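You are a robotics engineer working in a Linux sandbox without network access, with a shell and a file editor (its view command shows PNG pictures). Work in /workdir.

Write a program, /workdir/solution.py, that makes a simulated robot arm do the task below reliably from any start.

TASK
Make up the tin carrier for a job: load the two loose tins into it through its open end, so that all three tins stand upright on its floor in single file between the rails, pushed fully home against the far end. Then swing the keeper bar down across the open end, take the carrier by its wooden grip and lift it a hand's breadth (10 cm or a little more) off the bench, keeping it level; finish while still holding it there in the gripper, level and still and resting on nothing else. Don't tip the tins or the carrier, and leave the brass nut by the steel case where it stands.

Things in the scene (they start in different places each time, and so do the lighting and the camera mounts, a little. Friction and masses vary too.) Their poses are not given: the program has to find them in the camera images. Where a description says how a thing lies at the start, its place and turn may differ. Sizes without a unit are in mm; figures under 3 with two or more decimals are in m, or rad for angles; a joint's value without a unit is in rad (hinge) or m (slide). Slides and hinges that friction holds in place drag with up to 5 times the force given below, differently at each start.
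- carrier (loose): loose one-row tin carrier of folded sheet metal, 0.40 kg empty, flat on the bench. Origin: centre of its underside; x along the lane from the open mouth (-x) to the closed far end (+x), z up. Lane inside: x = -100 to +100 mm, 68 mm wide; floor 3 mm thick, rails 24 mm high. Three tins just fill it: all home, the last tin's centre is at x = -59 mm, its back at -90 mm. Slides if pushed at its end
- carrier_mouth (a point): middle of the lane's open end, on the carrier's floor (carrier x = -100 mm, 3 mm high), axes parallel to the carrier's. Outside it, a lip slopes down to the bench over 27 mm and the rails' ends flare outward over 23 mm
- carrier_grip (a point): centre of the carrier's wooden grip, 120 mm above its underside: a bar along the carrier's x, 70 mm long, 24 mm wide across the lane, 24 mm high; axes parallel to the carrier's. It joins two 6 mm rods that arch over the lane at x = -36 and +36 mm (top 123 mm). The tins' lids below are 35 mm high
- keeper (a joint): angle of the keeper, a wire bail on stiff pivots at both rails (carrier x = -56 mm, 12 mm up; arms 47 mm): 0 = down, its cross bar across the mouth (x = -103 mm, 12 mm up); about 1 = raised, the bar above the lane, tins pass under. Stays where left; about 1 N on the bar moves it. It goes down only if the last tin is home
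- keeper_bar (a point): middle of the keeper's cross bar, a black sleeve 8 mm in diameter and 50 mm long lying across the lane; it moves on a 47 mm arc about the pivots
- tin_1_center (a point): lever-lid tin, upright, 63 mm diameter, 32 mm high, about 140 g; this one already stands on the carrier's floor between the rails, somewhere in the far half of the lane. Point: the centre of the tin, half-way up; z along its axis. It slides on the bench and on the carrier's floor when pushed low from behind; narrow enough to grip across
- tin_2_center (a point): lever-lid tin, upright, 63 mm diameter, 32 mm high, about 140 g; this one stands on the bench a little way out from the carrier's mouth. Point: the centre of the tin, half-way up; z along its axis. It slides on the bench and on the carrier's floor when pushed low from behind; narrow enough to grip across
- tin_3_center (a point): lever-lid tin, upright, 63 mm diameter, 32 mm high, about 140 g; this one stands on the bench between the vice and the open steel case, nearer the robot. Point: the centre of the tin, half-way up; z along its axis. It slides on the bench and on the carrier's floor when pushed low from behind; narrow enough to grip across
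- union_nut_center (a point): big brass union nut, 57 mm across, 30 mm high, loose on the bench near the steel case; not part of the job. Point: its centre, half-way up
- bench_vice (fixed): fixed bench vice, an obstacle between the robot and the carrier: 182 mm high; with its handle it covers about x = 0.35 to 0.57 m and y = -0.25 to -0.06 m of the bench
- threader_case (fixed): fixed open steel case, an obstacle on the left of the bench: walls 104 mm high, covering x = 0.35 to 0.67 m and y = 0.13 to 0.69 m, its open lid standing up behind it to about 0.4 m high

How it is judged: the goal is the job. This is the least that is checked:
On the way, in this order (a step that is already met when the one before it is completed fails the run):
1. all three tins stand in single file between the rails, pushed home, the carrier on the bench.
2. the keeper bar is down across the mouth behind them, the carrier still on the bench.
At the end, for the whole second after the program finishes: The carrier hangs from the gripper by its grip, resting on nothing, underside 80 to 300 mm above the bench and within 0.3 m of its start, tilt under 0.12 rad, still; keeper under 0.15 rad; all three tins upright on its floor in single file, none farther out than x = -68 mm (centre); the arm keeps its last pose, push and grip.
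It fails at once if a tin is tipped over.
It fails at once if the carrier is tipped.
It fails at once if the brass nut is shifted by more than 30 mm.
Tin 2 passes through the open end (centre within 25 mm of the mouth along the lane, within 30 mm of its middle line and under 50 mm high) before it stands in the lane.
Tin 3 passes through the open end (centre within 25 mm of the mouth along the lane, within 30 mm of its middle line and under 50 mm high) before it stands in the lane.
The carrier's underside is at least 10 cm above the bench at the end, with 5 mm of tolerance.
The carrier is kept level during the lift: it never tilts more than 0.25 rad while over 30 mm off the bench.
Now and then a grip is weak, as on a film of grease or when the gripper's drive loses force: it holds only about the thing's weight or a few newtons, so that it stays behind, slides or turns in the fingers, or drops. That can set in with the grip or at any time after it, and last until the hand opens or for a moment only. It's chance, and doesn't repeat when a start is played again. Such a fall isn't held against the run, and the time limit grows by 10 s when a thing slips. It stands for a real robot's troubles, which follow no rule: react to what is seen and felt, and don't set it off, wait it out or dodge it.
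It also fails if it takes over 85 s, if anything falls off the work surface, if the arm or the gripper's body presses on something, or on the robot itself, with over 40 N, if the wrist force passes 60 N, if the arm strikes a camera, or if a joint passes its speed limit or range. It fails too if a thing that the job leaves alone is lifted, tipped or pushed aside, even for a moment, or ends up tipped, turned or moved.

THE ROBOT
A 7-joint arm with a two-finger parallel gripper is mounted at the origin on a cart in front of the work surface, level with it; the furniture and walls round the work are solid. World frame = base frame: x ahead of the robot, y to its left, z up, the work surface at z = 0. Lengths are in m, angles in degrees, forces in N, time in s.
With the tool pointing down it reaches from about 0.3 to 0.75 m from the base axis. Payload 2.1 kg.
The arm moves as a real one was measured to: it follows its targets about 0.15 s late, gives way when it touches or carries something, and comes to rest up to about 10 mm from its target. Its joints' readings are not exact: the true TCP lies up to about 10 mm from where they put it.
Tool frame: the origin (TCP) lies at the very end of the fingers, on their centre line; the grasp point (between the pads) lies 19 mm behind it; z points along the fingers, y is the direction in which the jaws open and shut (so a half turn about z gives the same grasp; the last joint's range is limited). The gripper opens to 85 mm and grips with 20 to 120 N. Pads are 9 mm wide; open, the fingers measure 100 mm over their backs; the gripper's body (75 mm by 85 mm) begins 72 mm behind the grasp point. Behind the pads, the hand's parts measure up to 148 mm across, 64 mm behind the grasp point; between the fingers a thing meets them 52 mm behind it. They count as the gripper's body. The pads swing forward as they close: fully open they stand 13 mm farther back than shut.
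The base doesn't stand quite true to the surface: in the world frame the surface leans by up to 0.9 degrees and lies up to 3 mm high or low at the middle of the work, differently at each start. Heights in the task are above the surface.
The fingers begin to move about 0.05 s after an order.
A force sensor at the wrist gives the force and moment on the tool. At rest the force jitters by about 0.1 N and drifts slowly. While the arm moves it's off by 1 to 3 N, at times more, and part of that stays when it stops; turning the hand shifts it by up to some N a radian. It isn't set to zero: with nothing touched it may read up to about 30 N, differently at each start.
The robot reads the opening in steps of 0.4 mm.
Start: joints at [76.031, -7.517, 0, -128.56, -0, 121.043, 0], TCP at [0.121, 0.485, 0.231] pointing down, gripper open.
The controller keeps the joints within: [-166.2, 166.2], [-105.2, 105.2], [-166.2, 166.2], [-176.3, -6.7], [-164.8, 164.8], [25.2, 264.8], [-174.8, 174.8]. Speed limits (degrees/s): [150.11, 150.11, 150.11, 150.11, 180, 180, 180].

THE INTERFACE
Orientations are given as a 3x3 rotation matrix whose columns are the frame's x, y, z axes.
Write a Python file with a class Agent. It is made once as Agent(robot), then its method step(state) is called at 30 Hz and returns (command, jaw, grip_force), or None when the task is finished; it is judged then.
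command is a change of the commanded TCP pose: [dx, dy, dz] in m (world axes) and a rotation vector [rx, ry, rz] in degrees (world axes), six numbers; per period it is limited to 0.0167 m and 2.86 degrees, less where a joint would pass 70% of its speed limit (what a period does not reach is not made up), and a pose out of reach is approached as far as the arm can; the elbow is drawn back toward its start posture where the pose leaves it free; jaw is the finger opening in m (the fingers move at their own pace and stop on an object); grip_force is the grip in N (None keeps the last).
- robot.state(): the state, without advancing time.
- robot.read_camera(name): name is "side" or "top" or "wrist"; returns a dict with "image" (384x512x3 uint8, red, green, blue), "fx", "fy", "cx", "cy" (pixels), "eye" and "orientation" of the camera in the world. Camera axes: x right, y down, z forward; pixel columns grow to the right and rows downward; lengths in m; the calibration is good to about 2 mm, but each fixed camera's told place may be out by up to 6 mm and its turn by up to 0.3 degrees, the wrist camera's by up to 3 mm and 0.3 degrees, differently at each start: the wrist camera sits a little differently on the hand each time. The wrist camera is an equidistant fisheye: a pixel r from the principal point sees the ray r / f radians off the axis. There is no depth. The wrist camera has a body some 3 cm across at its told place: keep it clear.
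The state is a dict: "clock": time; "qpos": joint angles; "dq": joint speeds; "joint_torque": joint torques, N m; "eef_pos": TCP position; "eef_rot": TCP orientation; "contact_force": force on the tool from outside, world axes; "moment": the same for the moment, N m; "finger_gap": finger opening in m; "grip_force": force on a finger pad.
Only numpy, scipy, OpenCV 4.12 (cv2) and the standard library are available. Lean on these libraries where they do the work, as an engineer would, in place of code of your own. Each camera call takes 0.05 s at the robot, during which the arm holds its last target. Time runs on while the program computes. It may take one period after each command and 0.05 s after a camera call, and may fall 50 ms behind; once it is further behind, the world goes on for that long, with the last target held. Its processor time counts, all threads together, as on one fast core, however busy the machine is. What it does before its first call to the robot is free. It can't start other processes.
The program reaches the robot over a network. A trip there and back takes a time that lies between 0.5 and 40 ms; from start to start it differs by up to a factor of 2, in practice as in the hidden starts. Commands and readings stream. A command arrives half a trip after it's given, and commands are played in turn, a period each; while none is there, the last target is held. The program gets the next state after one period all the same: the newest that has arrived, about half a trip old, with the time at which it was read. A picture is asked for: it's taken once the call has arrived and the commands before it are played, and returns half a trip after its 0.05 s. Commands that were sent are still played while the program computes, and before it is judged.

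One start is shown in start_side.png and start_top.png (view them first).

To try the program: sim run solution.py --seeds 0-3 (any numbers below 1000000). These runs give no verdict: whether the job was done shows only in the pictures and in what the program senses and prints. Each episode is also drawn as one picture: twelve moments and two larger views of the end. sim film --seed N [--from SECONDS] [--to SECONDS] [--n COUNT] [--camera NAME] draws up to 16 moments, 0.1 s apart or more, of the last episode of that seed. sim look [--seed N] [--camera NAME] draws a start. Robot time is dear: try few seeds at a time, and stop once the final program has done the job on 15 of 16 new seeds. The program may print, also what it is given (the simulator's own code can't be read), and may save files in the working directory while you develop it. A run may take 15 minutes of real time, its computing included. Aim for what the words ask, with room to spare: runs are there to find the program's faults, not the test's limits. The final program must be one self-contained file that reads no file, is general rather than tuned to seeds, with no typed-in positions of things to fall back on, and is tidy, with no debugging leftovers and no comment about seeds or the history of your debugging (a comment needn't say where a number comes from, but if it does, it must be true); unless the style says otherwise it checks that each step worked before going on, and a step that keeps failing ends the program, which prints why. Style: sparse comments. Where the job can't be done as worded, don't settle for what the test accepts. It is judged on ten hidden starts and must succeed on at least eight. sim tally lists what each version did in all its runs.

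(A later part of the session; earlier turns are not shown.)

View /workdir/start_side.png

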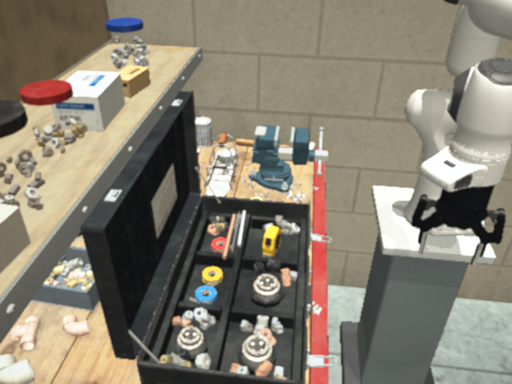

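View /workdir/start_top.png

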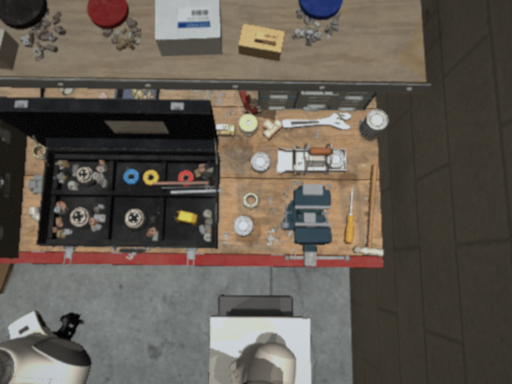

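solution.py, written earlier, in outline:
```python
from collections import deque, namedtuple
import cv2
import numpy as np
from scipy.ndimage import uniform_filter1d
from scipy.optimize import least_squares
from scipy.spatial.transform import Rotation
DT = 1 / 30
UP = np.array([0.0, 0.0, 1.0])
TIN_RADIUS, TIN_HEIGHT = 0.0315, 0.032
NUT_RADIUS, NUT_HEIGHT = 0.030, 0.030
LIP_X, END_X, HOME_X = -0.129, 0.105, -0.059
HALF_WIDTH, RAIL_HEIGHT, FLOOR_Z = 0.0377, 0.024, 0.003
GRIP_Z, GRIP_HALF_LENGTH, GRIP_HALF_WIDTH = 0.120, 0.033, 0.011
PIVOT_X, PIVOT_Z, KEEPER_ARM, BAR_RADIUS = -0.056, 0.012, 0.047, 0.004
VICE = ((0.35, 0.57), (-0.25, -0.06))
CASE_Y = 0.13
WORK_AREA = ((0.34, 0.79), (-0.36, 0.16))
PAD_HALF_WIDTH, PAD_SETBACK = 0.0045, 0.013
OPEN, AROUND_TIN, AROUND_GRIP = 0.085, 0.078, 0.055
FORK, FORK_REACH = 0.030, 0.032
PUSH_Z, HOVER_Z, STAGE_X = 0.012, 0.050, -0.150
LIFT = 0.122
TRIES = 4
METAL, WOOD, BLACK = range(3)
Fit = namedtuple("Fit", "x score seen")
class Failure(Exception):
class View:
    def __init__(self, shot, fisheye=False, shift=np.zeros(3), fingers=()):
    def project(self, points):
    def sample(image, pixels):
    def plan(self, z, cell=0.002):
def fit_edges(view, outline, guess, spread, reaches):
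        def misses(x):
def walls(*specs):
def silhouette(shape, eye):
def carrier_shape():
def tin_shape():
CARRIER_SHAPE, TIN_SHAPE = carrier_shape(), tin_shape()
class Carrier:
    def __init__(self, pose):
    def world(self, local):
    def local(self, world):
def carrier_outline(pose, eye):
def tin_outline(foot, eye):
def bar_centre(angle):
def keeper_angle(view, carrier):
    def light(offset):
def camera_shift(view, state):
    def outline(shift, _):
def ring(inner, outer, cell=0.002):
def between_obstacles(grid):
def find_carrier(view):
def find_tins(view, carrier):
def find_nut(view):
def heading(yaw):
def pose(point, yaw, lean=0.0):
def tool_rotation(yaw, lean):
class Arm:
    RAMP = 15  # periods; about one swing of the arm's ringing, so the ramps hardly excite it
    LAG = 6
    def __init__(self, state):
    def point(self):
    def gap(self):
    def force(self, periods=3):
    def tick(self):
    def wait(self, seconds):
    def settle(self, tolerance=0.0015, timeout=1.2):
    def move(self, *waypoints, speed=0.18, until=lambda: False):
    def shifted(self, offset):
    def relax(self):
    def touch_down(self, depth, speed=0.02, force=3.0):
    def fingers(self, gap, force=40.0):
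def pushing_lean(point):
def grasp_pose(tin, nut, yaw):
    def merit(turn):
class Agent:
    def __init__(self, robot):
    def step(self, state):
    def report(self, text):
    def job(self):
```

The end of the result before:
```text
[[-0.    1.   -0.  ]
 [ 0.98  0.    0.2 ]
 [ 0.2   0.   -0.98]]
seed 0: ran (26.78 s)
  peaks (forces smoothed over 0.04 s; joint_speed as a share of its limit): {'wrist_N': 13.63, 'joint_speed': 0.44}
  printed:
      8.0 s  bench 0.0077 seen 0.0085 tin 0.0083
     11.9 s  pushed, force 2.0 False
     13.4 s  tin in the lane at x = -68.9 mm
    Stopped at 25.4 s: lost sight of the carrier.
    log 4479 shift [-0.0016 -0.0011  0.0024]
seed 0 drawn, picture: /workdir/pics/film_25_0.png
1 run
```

```bash
cd /workdir; cat > show.py <<'E'
import sys,pickle
from solution import *
log,sh=pickle.load(open(f'd/r_{sys.argv[1]}.pkl','rb'))
W=[s for s in sh if s[0]=='wrist'][1:]
if len(sys.argv)>2: W=[W[int(i)] for i in sys.argv[2:]]
ims=[]
for n,c,s,car,shift in W:
    v=View(c,True,shift);im=cv2.resize(c['image'][:320,96:416,::-1],None,fx=1.5,fy=1.5,interpolation=cv2.INTER_CUBIC)
    nxt=[l['car'] for l in log if l['clock']>s['clock']]
    for u in v.project(carrier_outline(nxt[0] if nxt else car,v.eye)[0]): cv2.circle(im,tuple(((u-[96,0]+.5)*1.5).astype(int)),1,(0,255,0),-1)
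    cv2.putText(im,'%.1f'%s['clock'],(5,470),0,.8,(255,255,255),2);ims.append(im)
while len(ims)%4: ims.append(ims[0]*0)
cv2.imwrite('m.png',np.vstack([np.hstack(ims[i:i+4]) for i in range(0,len(ims),4)]))
E
cat > tr.py <<'E'
import sys,pickle
from solution import *
np.set_printoptions(precision=1,suppress=True,linewidth=170,floatmode='fixed',sign=' ')
log,sh=pickle.load(open(f'd/r_{sys.argv[1]}.pkl','rb'))
a,b=map(float,sys.argv[2:4]);n=int(sys.argv[4]) if len(sys.argv)>4 else 5
for i in range(6,len(log),n):
    l=log[i]
    if a<=l['clock']<=b:
        c=Carrier(l['car'])
        print('%.2f'%l['clock'],'loc',c.local(l['eef_pos'])*1e3,'err',(l['eef_pos']-log[i-6]['ref'][:3])@c.rot*1e3,'trim',l['trim']@c.rot*1e3,'F',(l['contact_force']-log[0]['contact_force'])@c.rot,'gap %.1f %.0f'%(l['finger_gap']*1e3,l['grip_force']))
E
python3 show.py 4479; python3 tr.py 4479 3 26 6
```

View /workdir/m.png

```text
3.14 loc [-166.3  -29.1   81.5] err [  2.9   6.2 -11.9] trim [-3.6 11.1 -7.0] F [ 0.5  0.5 -0.9] gap 30.0 0
3.34 loc [-168.2  -17.6   79.6] err [ -1.3  12.4 -10.4] trim [-4.3  8.8 -4.8] F [ 0.5 -0.1 -0.2] gap 30.0 0
3.62 loc [-177.8  -16.0   71.4] err [ -5.1  13.7 -10.0] trim [-2.9  6.8 -2.6] F [-0.0 -0.6 -0.5] gap 30.0 0
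3.83 loc [-177.6  -16.0   72.7] err [-3.6 13.0 -8.1] trim [-1.4  4.7 -0.4] F [ 0.5 -0.1 -0.0] gap 30.0 0
4.03 loc [-186.3  -16.6   72.4] err [-3.9  7.8 -4.5] trim [-0.1  2.6  1.8] F [-0.1 -0.7 -0.0] gap 30.0 0
4.22 loc [-204.6  -15.2   72.1] err [-5.8  0.6  2.8] trim [ 2.1  1.3  2.0] F [ 1.0 -0.2  0.6] gap 30.0 0
4.42 loc [-224.1   -9.3   64.8] err [-5.8 -3.9  4.7] trim [ 4.2  2.2 -0.1] F [-0.2 -1.1 -0.1] gap 30.0 0
4.62 loc [-236.4   -0.4   52.8] err [-3.5 -2.7 -0.5] trim [ 6.1  3.8 -0.8] F [-0.2  0.1 -0.5] gap 30.0 0
4.83 loc [-238.5    7.2   47.9] err [ 1.1  1.3 -2.3] trim [ 6.4  4.0  0.1] F [-0.2 -0.2 -0.9] gap 30.0 0
5.03 loc [-237.5    9.3   49.6] err [ 2.6  3.2 -0.3] trim [ 5.5  2.8  0.6] F [ 0.0 -0.4 -0.5] gap 30.0 0
5.22 loc [-238.1    9.1   49.4] err [ 2.0  3.0 -0.5] trim [ 4.4  1.4  0.7] F [ 0.3 -0.3 -0.3] gap 30.0 0
5.42 loc [-238.9    8.7   48.4] err [ 1.2  2.5 -1.5] trim [ 3.8  0.2  1.2] F [ 0.0 -0.5 -0.4] gap 30.0 0
5.62 loc [-239.5    8.3   47.4] err [ 0.6  2.1 -1.4] trim [ 3.4 -0.8  2.0] F [-0.0 -0.5 -0.3] gap 30.0 0
5.83 loc [-240.0    6.5   44.9] err [ 0.1  0.3  3.0] trim [ 3.3 -1.4  1.5] F [ 0.2 -0.1  0.2] gap 30.0 0
6.03 loc [-239.1    0.3   32.8] err [ 1.0 -5.9  4.1] trim [ 3.1 -0.1 -0.3] F [-0.5 -0.2  0.6] gap 30.0 0
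6.22 loc [-238.3   -3.1   17.7] err [ 1.8 -9.3  0.4] trim [ 2.5  2.1 -1.2] F [ 0.8 -0.6 -0.5] gap 30.0 0
6.42 loc [-238.7   -1.5   11.9] err [ 1.4 -7.6 -0.3] trim [ 2.0  4.2 -1.0] F [ 0.1 -0.7 -0.8] gap 30.0 0
6.62 loc [-239.7    2.3   13.3] err [ 0.4 -3.8  1.3] trim [ 1.7  6.3 -1.3] F [-0.0 -0.6 -0.1] gap 30.0 0
6.83 loc [-240.2    4.9   13.1] err [-0.1 -1.2  1.1] trim [ 1.7  7.2 -1.9] F [-0.1 -0.3 -0.3] gap 30.0 0
7.03 loc [-240.2    6.4   11.7] err [-0.1  0.3 -0.2] trim [ 1.7  7.4 -2.0] F [ 0.0 -0.5 -0.4] gap 30.0 0
7.22 loc [-240.2    7.0   11.3] err [-0.1  0.9 -0.4] trim [ 1.8  7.0 -1.8] F [-0.2 -0.5 -0.3] gap 30.0 0
7.42 loc [-240.1    6.6   10.1] err [-0.0  0.4  0.2] trim [ 1.8  6.8 -1.8] F [-0.1 -0.6 -0.2] gap 30.0 0
7.62 loc [-239.8    5.2    6.9] err [ 0.3 -1.0  0.3] trim [ 1.8  6.9 -1.9] F [-0.2 -0.3 -0.6] gap 30.0 0
7.83 loc [-239.5    3.8    2.8] err [ 0.5 -2.4  0.2] trim [ 1.6  7.7 -2.1] F [-0.3 -0.2 -0.4] gap 30.0 0
8.03 loc [-239.6    4.3    0.8] err [ 0.5 -1.8  1.4] trim [ 1.3  8.7 -2.2] F [ 0.2 -3.1  3.7] gap 30.0 2
8.22 loc [-239.8    5.4    1.5] err [ 0.3 -0.8  0.7] trim [ 1.2  9.4 -2.3] F [-0.2 -0.5  0.1] gap 30.0 0
8.43 loc [-240.5    8.9    4.3] err [-0.5  2.7 -0.6] trim [ 1.3  8.8 -2.3] F [ 0.2 -0.5 -0.0] gap 30.0 0
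8.62 loc [-240.7   11.3    6.4] err [-0.7  5.2 -3.0] trim [ 1.5  7.0 -1.5] F [ 0.4 -0.3 -0.7] gap 30.0 0
8.82 loc [-240.4   12.4    7.3] err [-0.5  6.2 -4.6] trim [ 1.8  4.8  0.4] F [-0.1 -0.5 -0.8] gap 30.0 0
9.03 loc [-238.0   13.0    7.7] err [-1.4  6.9 -4.2] trim [ 2.1  2.6  2.4] F [ 0.2 -0.6 -0.1] gap 30.0 0
9.22 loc [-233.3   13.9    8.5] err [-4.3  8.2 -3.4] trim [ 3.2  0.5  4.0] F [-0.9 -0.6 -0.8] gap 30.0 0
9.43 loc [-223.6   12.1    8.6] err [-5.5  7.1 -3.4] trim [ 5.5 -1.5  5.5] F [-1.2 -0.5 -0.2] gap 30.0 0
9.62 loc [-207.7    8.1   10.3] err [-0.5  4.2 -1.7] trim [ 6.6 -3.5  6.7] F [-0.7  0.9 -0.6] gap 30.0 0
9.82 loc [-194.5    3.4   13.0] err [ 1.7  0.6  1.1] trim [ 6.2 -4.5  6.6] F [-0.8  0.5 -0.9] gap 30.0 0
10.03 loc [-183.3   -1.3   13.9] err [ 2.0 -3.1  2.0] trim [ 5.3 -3.7  5.9] F [-1.5 -0.5 -1.7] gap 30.0 0
10.22 loc [-173.9   -2.5   13.4] err [ 0.4 -3.3  1.5] trim [ 4.8 -2.2  5.1] F [-1.7 -1.0  0.0] gap 30.0 1
10.43 loc [-164.1   -2.0   13.3] err [-0.7 -2.2  1.4] trim [ 4.9 -1.0  4.5] F [-1.7 -0.2  0.2] gap 30.0 1
10.62 loc [-152.6   -1.1   13.1] err [-0.2 -1.1  1.1] trim [ 5.1 -0.3  4.0] F [-1.4  0.0  0.8] gap 30.0 1
10.82 loc [-142.0   -0.2   12.9] err [-0.6 -0.2  1.0] trim [ 5.3 -0.0  3.5] F [-1.4 -0.5  0.8] gap 30.0 1
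11.03 loc [-131.6    0.4   12.6] err [-1.2  0.4  0.7] trim [ 5.7 -0.1  3.2] F [-2.1 -0.2  1.4] gap 30.0 1
11.22 loc [-119.6    0.4   12.2] err [-0.3  0.4  0.2] trim [ 6.2 -0.3  2.9] F [-2.3 -0.5  1.3] gap 30.0 1
11.43 loc [-108.0    0.4   12.0] err [ 0.7  0.4  0.1] trim [ 6.0 -0.5  2.9] F [-1.2 -0.1  0.3] gap 30.0 1
11.62 loc [-101.2    0.3   12.0] err [ 0.5  0.3  0.0] trim [ 5.7 -0.7  2.9] F [-1.6 -0.4  1.4] gap 30.0 1
11.82 loc [-99.4   0.2  12.0] err [-0.4  0.2  0.0] trim [ 5.8 -0.8  2.9] F [-1.8 -0.1  1.2] gap 30.0 1
12.03 loc [-99.2   0.2  12.0] err [-0.2  0.2  0.0] trim [ 5.9 -0.9  2.8] F [-1.7 -0.0  0.8] gap 30.0 1
12.22 loc [-99.5   0.4  12.5] err [ 3.0  0.4 -1.5] trim [ 5.4 -1.0  3.1] F [-0.0 -0.3 -0.7] gap 30.0 0
12.43 loc [-109.2    3.5   17.8] err [ 4.8  3.6 -3.0] trim [ 3.4 -1.8  4.3] F [-0.2 -0.8 -1.0] gap 30.0 0
12.62 loc [-123.4    7.3   33.7] err [ 3.9  9.8 -1.3] trim [ 1.7 -4.2  5.3] F [-0.9 -0.3 -0.8] gap 30.0 0
12.82 loc [-126.1    1.1   55.0] err [ 7.4  9.1  1.1] trim [-0.3 -6.6  5.2] F [-0.7 -0.2 -0.4] gap 30.0 0
13.03 loc [-122.0   -9.0   71.9] err [ 11.5   4.3   3.1] trim [-2.3 -8.8  4.2] F [ 1.7  0.1  0.3] gap 30.0 0
13.22 loc [-128.1  -16.4   76.4] err [ 5.3 -0.9  1.6] trim [-4.4 -9.2  3.1] F [ 0.7 -0.5  0.2] gap 30.0 0
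13.43 loc [-136.7  -19.5   74.0] err [-1.8 -3.9 -0.9] trim [-4.8 -7.9  3.1] F [-0.7 -0.5  0.1] gap 30.0 0
13.71 loc [-137.0  -19.6   73.9] err [-2.1 -4.0 -1.0] trim [-3.8 -6.1  3.5] F [ 0.2 -0.5  0.1] gap 47.4 0
13.91 loc [-143.5  -19.4   73.8] err [-0.2 -2.9 -1.1] trim [-3.4 -4.5  3.9] F [ 1.0 -0.7  0.3] gap 77.0 0
14.11 loc [-167.2  -19.0   73.9] err [-1.2 -0.1 -0.9] trim [-3.2 -3.9  4.4] F [ 0.6 -0.2  0.6] gap 78.2 0
14.31 loc [-205.9  -20.4   74.4] err [-5.6  2.5 -0.3] trim [-1.6 -4.6  4.6] F [-1.0 -0.3  0.6] gap 78.2 0
14.51 loc [-233.9  -33.5   73.3] err [-6.0  2.6 -1.5] trim [ 0.7 -5.9  5.0] F [-0.8  0.3  0.9] gap 78.2 0
14.71 loc [-245.6  -60.2   73.5] err [-0.7  1.5 -1.3] trim [ 2.0 -6.7  5.7] F [-0.2  0.0  0.1] gap 78.2 0
14.91 loc [-252.0  -94.7   74.5] err [ 2.2  1.2 -0.4] trim [ 1.5 -7.5  6.1] F [ 0.9 -1.1 -0.9] gap 78.2 0
15.11 loc [-258.2 -124.3   76.4] err [ 2.5 -3.8  1.5] trim [ 0.4 -6.7  5.8] F [-0.7 -1.3  0.6] gap 78.2 0
15.31 loc [-260.6 -137.5   77.8] err [ 2.9 -6.4  2.8] trim [-0.7 -4.6  4.7] F [-0.0 -1.1 -0.2] gap 78.2 0
15.51 loc [-260.8 -137.5   77.8] err [ 2.7 -5.9  2.9] trim [-1.9 -2.5  3.5] F [ 0.1 -0.4 -0.0] gap 78.2 0
15.79 loc [-261.8 -136.8   78.1] err [ 1.8 -5.2  3.1] trim [-2.8 -0.4  2.1] F [-0.2  0.0 -0.2] gap 78.2 0
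15.99 loc [-262.4 -136.5   77.0] err [ 0.7 -5.0  5.4] trim [-3.4  1.7  0.3] F [-0.1 -0.6  0.6] gap 78.2 0
16.19 loc [-263.0 -136.0   65.2] err [-1.3 -4.7  4.6] trim [-3.2  3.8 -1.8] F [ 0.1  0.2  0.0] gap 78.2 0
16.39 loc [-263.0 -135.4   47.2] err [-3.1 -4.4 -0.6] trim [-2.1  5.9 -2.5] F [ 0.6 -0.9 -0.2] gap 78.2 0
16.59 loc [-261.3 -133.1   39.3] err [-2.2 -2.3 -2.4] trim [-0.9  7.4 -1.6] F [ 0.0 -0.5 -0.6] gap 78.2 0
16.79 loc [-260.5 -129.4   41.2] err [-1.5  1.4 -0.1] trim [-0.1  7.4 -1.1] F [-0.1 -0.3 -0.2] gap 78.2 0
16.99 loc [-259.9 -128.7   41.6] err [-0.9  2.1  0.3] trim [ 0.4  6.5 -1.2] F [ 0.1 -0.3 -0.0] gap 78.2 0
17.19 loc [-259.5 -129.0   40.8] err [-0.4  1.8  1.5] trim [ 0.6  5.6 -1.6] F [ 0.0 -0.2  0.2] gap 78.2 0
17.39 loc [-259.0 -131.0   34.4] err [-0.0 -0.2  1.9] trim [ 0.7  5.4 -2.4] F [ 0.1 -0.2  0.2] gap 78.2 0
17.59 loc [-258.9 -131.6   21.9] err [ 0.0 -0.8  0.6] trim [ 0.7  5.6 -2.9] F [-0.4 -0.6 -0.5] gap 78.2 0
17.79 loc [-258.9 -131.8   10.0] err [ 0.0 -0.9 -1.7] trim [ 0.7  6.0 -2.6] F [ 0.1 -0.4 -0.0] gap 78.2 0
17.99 loc [-258.9 -131.4    5.7] err [ 0.0 -0.5 -1.2] trim [ 0.7  6.3 -1.8] F [-0.2 -0.3 -0.1] gap 78.2 0
18.19 loc [-259.0 -131.0    5.8] err [-0.0 -0.1 -0.5] trim [ 0.7  6.4 -1.5] F [-0.0 -0.2  0.0] gap 75.5 0
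18.39 loc [-259.1 -129.6    7.5] err [-0.2  1.3  1.2] trim [ 0.7  6.2 -1.7] F [ 0.1 -0.6 -1.2] gap 60.8 56
18.59 loc [-258.9 -129.9    6.7] err [ 0.0  1.0  0.4] trim [ 0.7  5.7 -1.9] F [ 0.1 -1.0  1.4] gap 62.0 31
18.79 loc [-258.9 -129.8    6.8] err [ 0.0  1.1 -2.2] trim [ 0.7  5.3 -1.7] F [ 0.4 -1.3  0.5] gap 62.0 27
18.99 loc [-259.9 -125.6   11.2] err [-0.9  5.3 -9.8] trim [ 0.9  4.0  0.4] F [ 0.5 -0.3 -2.8] gap 62.0 27
19.19 loc [-261.0 -119.1   31.8] err [-2.0 11.7 -8.9] trim [ 1.4  1.9  2.6] F [-0.3 -1.1 -1.2] gap 62.0 27
19.39 loc [-260.5 -120.1   52.9] err [-1.5 10.7 -1.4] trim [ 1.8 -0.3  4.2] F [-0.1 -0.3 -1.3] gap 62.0 27
19.59 loc [-259.6 -124.1   57.8] err [-0.6  6.7 -0.5] trim [ 2.1 -2.5  4.4] F [-0.6 -0.2 -1.3] gap 62.0 27
19.79 loc [-257.3 -125.1   57.0] err [-0.1  1.0 -1.3] trim [ 2.2 -4.0  5.0] F [-0.5 -0.7 -1.7] gap 62.0 27
19.99 loc [-249.0 -117.1   62.0] err [ 0.3 -5.7  3.8] trim [ 2.1 -2.7  4.6] F [-0.4 -0.5 -1.3] gap 62.0 27
20.19 loc [-232.4  -96.4   66.7] err [ 1.1 -7.6  9.0] trim [ 1.9 -0.5  2.4] F [-0.3 -0.6 -0.3] gap 62.0 27
20.39 loc [-210.0  -71.7   61.5] err [ 3.5 -5.1  4.4] trim [ 0.8  1.6  0.2] F [-0.5 -0.2 -1.3] gap 62.0 27
20.59 loc [-189.9  -47.8   57.5] err [ 3.0 -2.8  1.0] trim [-0.7  3.3 -0.7] F [-0.1  0.4 -2.2] gap 62.0 27
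20.79 loc [-170.9  -25.1   56.5] err [ 1.3 -1.7  0.7] trim [-1.5  4.2 -1.1] F [ 0.5 -0.4 -1.4] gap 62.0 27
20.99 loc [-155.7   -7.5   54.8] err [ 1.5  0.1 -0.5] trim [-2.1  4.5 -1.1] F [ 0.8 -0.2 -1.3] gap 62.0 27
21.19 loc [-150.1    1.7   52.9] err [ 0.3  2.1 -2.1] trim [-2.5  3.9 -0.5] F [ 0.2  0.1 -1.1] gap 62.0 27
21.39 loc [-150.1    3.0   52.3] err [-0.1  3.0 -1.6] trim [-2.5  2.6  0.5] F [-0.3 -0.6 -1.2] gap 62.0 27
21.59 loc [-150.0    1.2   47.9] err [-0.1  1.2  0.9] trim [-2.5  1.7  0.5] F [-0.3 -0.3 -1.2] gap 62.0 27
21.79 loc [-150.0   -4.0   35.3] err [-0.0 -4.0  0.7] trim [-2.5  2.4 -0.0] F [-0.8 -0.3 -1.1] gap 62.0 27
21.99 loc [-150.0   -7.2   24.2] err [-0.0 -7.1 -0.9] trim [-2.4  4.6  0.2] F [-0.0 -0.6 -1.5] gap 62.0 27
22.19 loc [-150.0   -4.7   22.2] err [-0.1 -4.7  0.2] trim [-2.4  6.8  0.3] F [-0.3 -0.3 -1.8] gap 62.0 27
22.39 loc [-150.1   -1.3   23.4] err [-0.1 -1.2  1.4] trim [-2.3  7.9 -0.1] F [-0.4 -0.5 -1.4] gap 62.0 27
22.59 loc [-150.1    0.2   22.6] err [-0.2  0.3  0.6] trim [-2.2  8.0 -0.6] F [-0.1 -0.5 -1.3] gap 62.0 27
22.79 loc [-150.2    0.4   21.4] err [-0.2  0.5 -0.2] trim [-2.1  7.8 -0.6] F [-0.2 -0.2 -1.6] gap 62.0 27
22.99 loc [-150.2   -0.3   19.7] err [-0.2 -0.2  0.1] trim [-2.0  7.7 -0.6] F [-0.2 -0.6 -1.4] gap 62.0 27
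23.19 loc [-150.2   -1.6   16.4] err [-0.2 -1.5  0.4] trim [-1.9  8.2 -0.7] F [-0.1 -0.8 -1.6] gap 62.0 27
23.39 loc [-150.1   -1.6   12.1] err [-0.2 -1.5  0.1] trim [-1.8  8.9 -0.8] F [-0.2 -0.4 -1.4] gap 62.0 27
23.59 loc [-150.1   -0.9    8.0] err [-0.1 -0.8 -0.0] trim [-1.8  9.4 -0.8] F [-0.1  0.3 -1.2] gap 62.0 27
23.79 loc [-150.0   -0.5    7.0] err [-0.1 -0.4  3.0] trim [-1.7  9.7 -0.8] F [-0.0 -0.4 -0.1] gap 69.3 0
23.99 loc [-150.1    2.0    8.8] err [-0.2  2.1  1.6] trim [-1.7  9.2 -1.1] F [-0.1 -0.4 -0.1] gap 78.2 0
24.19 loc [-150.0    2.8    9.5] err [-0.1  2.9 -0.3] trim [-1.6  8.1 -1.6] F [-0.0 -0.5 -0.4] gap 78.2 0
24.39 loc [-149.9    8.3   15.3] err [ 0.0  8.4 -6.6] trim [-1.7  6.1 -0.1] F [-0.0 -1.2 -0.9] gap 78.2 0
24.59 loc [-153.3   13.2   33.5] err [ 0.5 15.9 -7.2] trim [-2.2  3.8  2.1] F [-0.0  0.3  0.7] gap 78.2 0
24.79 loc [-164.2    7.4   56.4] err [-0.5 17.3 -1.2] trim [-2.7  1.5  3.6] F [ 0.7 -0.9  0.6] gap 78.2 0
24.99 loc [-176.0   -4.8   67.1] err [-2.2 12.3  0.5] trim [-2.5 -0.7  3.4] F [ 0.5 -0.7 -0.0] gap 78.2 0
25.19 loc [-179.9  -13.8   69.7] err [-2.1  6.2 -0.3] trim [-1.6 -2.8  3.5] F [ 0.1 -0.4 -0.1] gap 78.2 0
25.39 loc [-179.8  -17.9   69.3] err [-1.9  2.2 -0.8] trim [-0.9 -4.2  3.6] F [-0.0 -0.3 -0.1] gap 78.2 0
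```

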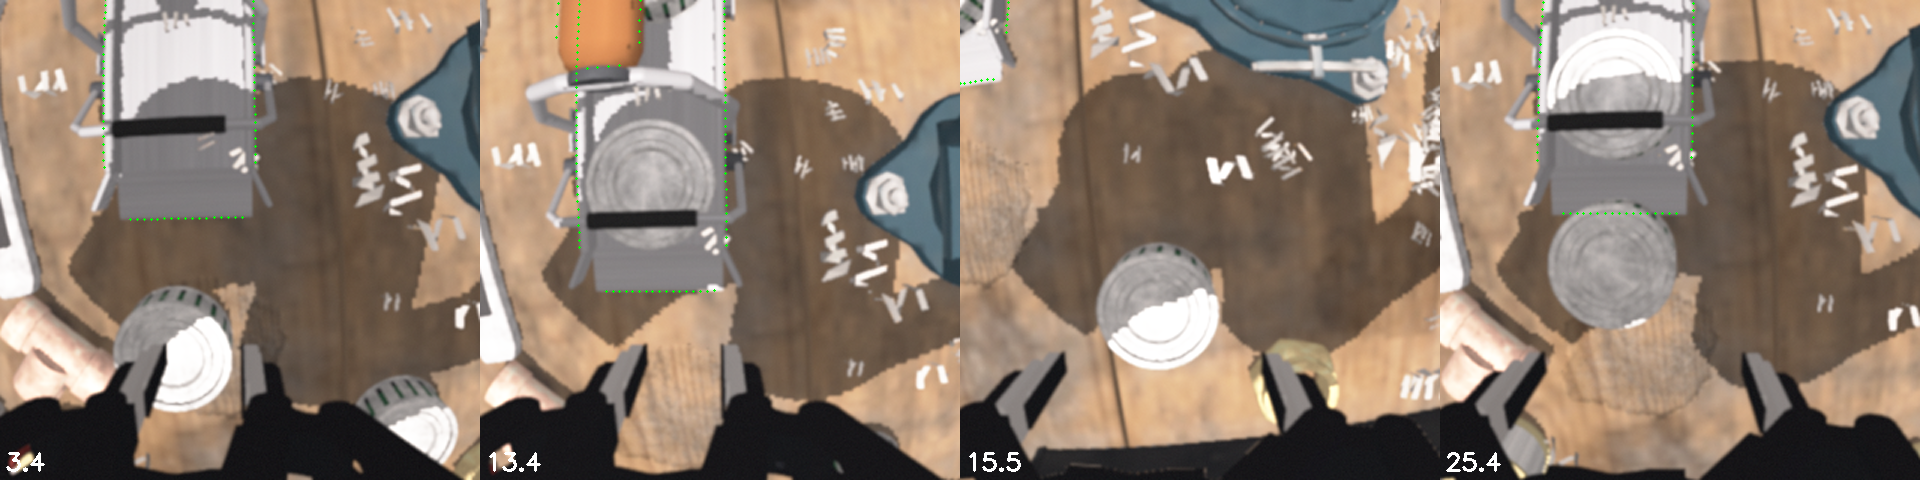

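```bash
cd /workdir; cat > idf.py <<'E'
import sys,pickle
from solution import *
np.set_printoptions(precision=3,suppress=True,linewidth=170)
DH=[(0,.333,0),(0,0,-90),(0,.316,90),(.0825,0,90),(-.0825,.384,-90),(0,0,90),(.088,0,90)]
def fk(q):
    T=np.eye(4);Z=[];O=[]
    for (a,d,al),t in zip(DH,np.radians(q)):
        ca,sa,c,s=np.cos(np.radians(al)),np.sin(np.radians(al)),np.cos(t),np.sin(t)
        T=T@[[c,-s,0,a],[s*ca,c*ca,-sa,-d*sa],[s*sa,c*sa,ca,d*ca],[0,0,0,1]];Z.append(T[:3,2]);O.append(T[:3,3])
    return T,np.array(Z),np.array(O)
def jac(q,p):
    T,Z,O=fk(q);return np.r_[np.cross(Z,p-O).T,Z.T]
log,sh=pickle.load(open(f'd/r_{sys.argv[1]}.pkl','rb'))
T=fk(log[0]['qpos'])[0];print(T[:3,:3].T@(log[0]['eef_pos']-T[:3,3]))
for lag in (1,2,3,4,5,6):
  A=[];b=[]
  for i in range(100,len(log)-2):
    l=log[i];c=log[i-lag];J=jac(l['qpos'],l['eef_pos'])
    if log[i]['clock']-log[i-8]['clock']>.3 or np.abs(l['dq'][[0,1,3,5]]).min()<.4: continue
    e=np.r_[c['ref'][:3]+c['trim']-l['eef_pos'],(tool_rotation(*c['ref'][3:])*Rotation.from_matrix(l['eef_rot']).inv()).as_rotvec()]
    W=np.diag([1,1,1,.3,.3,.3]);dq=np.radians(l['dq']);dd=np.radians(log[i+2]['dq']-log[i-2]['dq'])*7.5
    A.append(W@np.c_[J*np.tanh(l['dq']/.3),J*dq,J*dd,J]);b.append(W@e)
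  A=np.vstack(A);b=np.concatenate(b);x=np.linalg.solve(A.T@A+1e-3*np.diag(np.r_[[1]*7,[.1]*14,[10]*7]),A.T@b)
  print(lag,len(b)//6,'rms',b.std()*1e3,(b-A@x).std()*1e3);print(np.degrees(x[:7]),x[7:14],x[14:21],np.degrees(x[21:]),sep='\n')
for l in log[100::40]: print(l['qpos'],l['dq'])
E
python3 idf.py 4479
```

```text
[-0.    -0.     0.298]
1 108 rms 11.49061703362654 1.9646317199632184
[0.139 0.839 0.109 0.943 1.623 0.344 0.841]
[0.137 0.204 0.156 0.221 0.179 0.369 0.209]
[0.019 0.02  0.033 0.018 0.012 0.025 0.018]
[-0.26  -0.239  0.182 -0.146  0.403  0.142 -0.206]
2 108 rms 10.220560202571749 1.8347424460816482
[0.114 0.839 0.062 0.971 1.588 0.41  0.789]
[0.116 0.178 0.135 0.193 0.157 0.336 0.187]
[0.016 0.016 0.028 0.014 0.007 0.021 0.014]
[-0.277 -0.246  0.226 -0.151  0.365  0.138 -0.18 ]
3 108 rms 8.938958253173034 1.7381681694004676
[0.089 0.84  0.02  0.997 1.558 0.469 0.744]
[0.093 0.15  0.111 0.163 0.132 0.302 0.163]
[0.013 0.012 0.024 0.01  0.002 0.017 0.009]
[-0.305 -0.25   0.278 -0.152  0.317  0.131 -0.15 ]
4 108 rms 7.691591387845087 1.6698757450010382
[ 0.063  0.84  -0.016  1.02   1.533  0.518  0.706]
[0.069 0.121 0.087 0.132 0.104 0.268 0.135]
[ 0.011  0.009  0.021  0.007 -0.002  0.013  0.006]
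[-0.343 -0.254  0.337 -0.152  0.258  0.123 -0.115]
5 108 rms 6.554075615057738 1.6243734197431574
[ 0.037  0.836 -0.047  1.037  1.512  0.559  0.674]
[0.043 0.09  0.061 0.101 0.072 0.233 0.105]
[ 0.009  0.007  0.018  0.005 -0.006  0.01   0.002]
[-0.389 -0.26   0.4   -0.152  0.191  0.113 -0.078]
6 108 rms 5.649975036860934 1.597944997243194
[ 0.009  0.826 -0.076  1.044  1.492  0.59   0.647]
[0.017 0.059 0.035 0.068 0.038 0.197 0.073]
[ 0.008  0.005  0.016  0.003 -0.009  0.007 -0.   ]
[-0.437 -0.267  0.463 -0.156  0.12   0.103 -0.039]
[ 13.624  34.35  -21.398 -96.504  15.169 129.001 -97.47 ] [-6.113 -0.849  6.938  0.049 -4.053  0.059  0.01 ]
[ 15.08   41.59  -15.04  -86.665   0.739 126.569 -81.35 ] [-0.039  2.567 -0.032  5.473 -4.063 -3.747  3.266]
[ 12.354  43.719 -11.098 -86.585  -2.876 126.691 -78.442] [-2.067  5.122  2.511  0.1   -1.661  4.962  1.643]
[ 10.375  45.597  -8.777 -84.459  -4.61  127.13  -77.405] [-0.921  1.408  1.21   0.047 -1.037 -0.073  0.816]
[  9.596  46.505  -7.873 -83.076  -5.716 127.193 -76.786] [-0.02   0.068  0.013 -0.011 -3.192 -0.014  1.948]
[  7.749  43.615  -9.663 -88.022 -10.956 127.702 -75.058] [-3.577 -0.962 -0.051 -1.748 -0.088  2.001 -2.779]
[  1.947  43.415  -9.788 -88.986 -11.319 130.12  -80.323] [-2.398 -0.185 -0.062 -0.596 -0.284  1.128 -2.272]
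[ -1.343  36.093  -6.114 -92.841  -6.338 129.448 -85.437] [-23.023 -18.49   13.458 -12.509  26.758  -3.139 -28.515]
[ -3.372  32.14    0.851 -96.642  -0.352 129.032 -87.535] [13.62  -1.614  2.651 -2.558 -0.014 -0.024 15.21 ]
[   1.527   16.016    2.119 -121.644   -0.352  136.625  -81.113] [ 0.375  0.054  0.019 -0.037 -0.026  0.237  0.409]
[   1.628   20.798    1.681 -120.93    -0.352  141.08   -80.798] [ 0.004 -0.005 -0.186 -0.019  0.031  0.016  0.051]
[   1.848   24.776    1.397 -120.842   -0.352  144.74   -80.796] [ 0.19   1.02  -0.212 -0.039  0.28   0.704 -0.023]
[   1.965   18.946    1.238 -121.328   -0.352  140.673  -80.797] [ 0.006 -0.078 -1.253  0.071  0.078  0.25   0.012]
[ -5.353  35.878  -1.537 -93.906  -0.349 130.988 -89.616] [-2.977 10.859 -0.06  17.121  0.052 -7.355 -3.245]
[ -5.578  40.477  -1.522 -90.423  -0.347 130.194 -89.911] [0.012 1.296 0.012 2.255 0.022 0.024 0.006]
[ -5.702  42.475  -1.405 -89.448  -0.347 130.766 -89.91 ] [-0.177  0.128  0.065  0.1   -0.013  0.009  0.016]
[ -5.119  34.355   0.284 -93.904  -0.346 128.668 -89.469] [  2.303  -8.074   0.138 -10.491   0.024   0.033   1.933]
```

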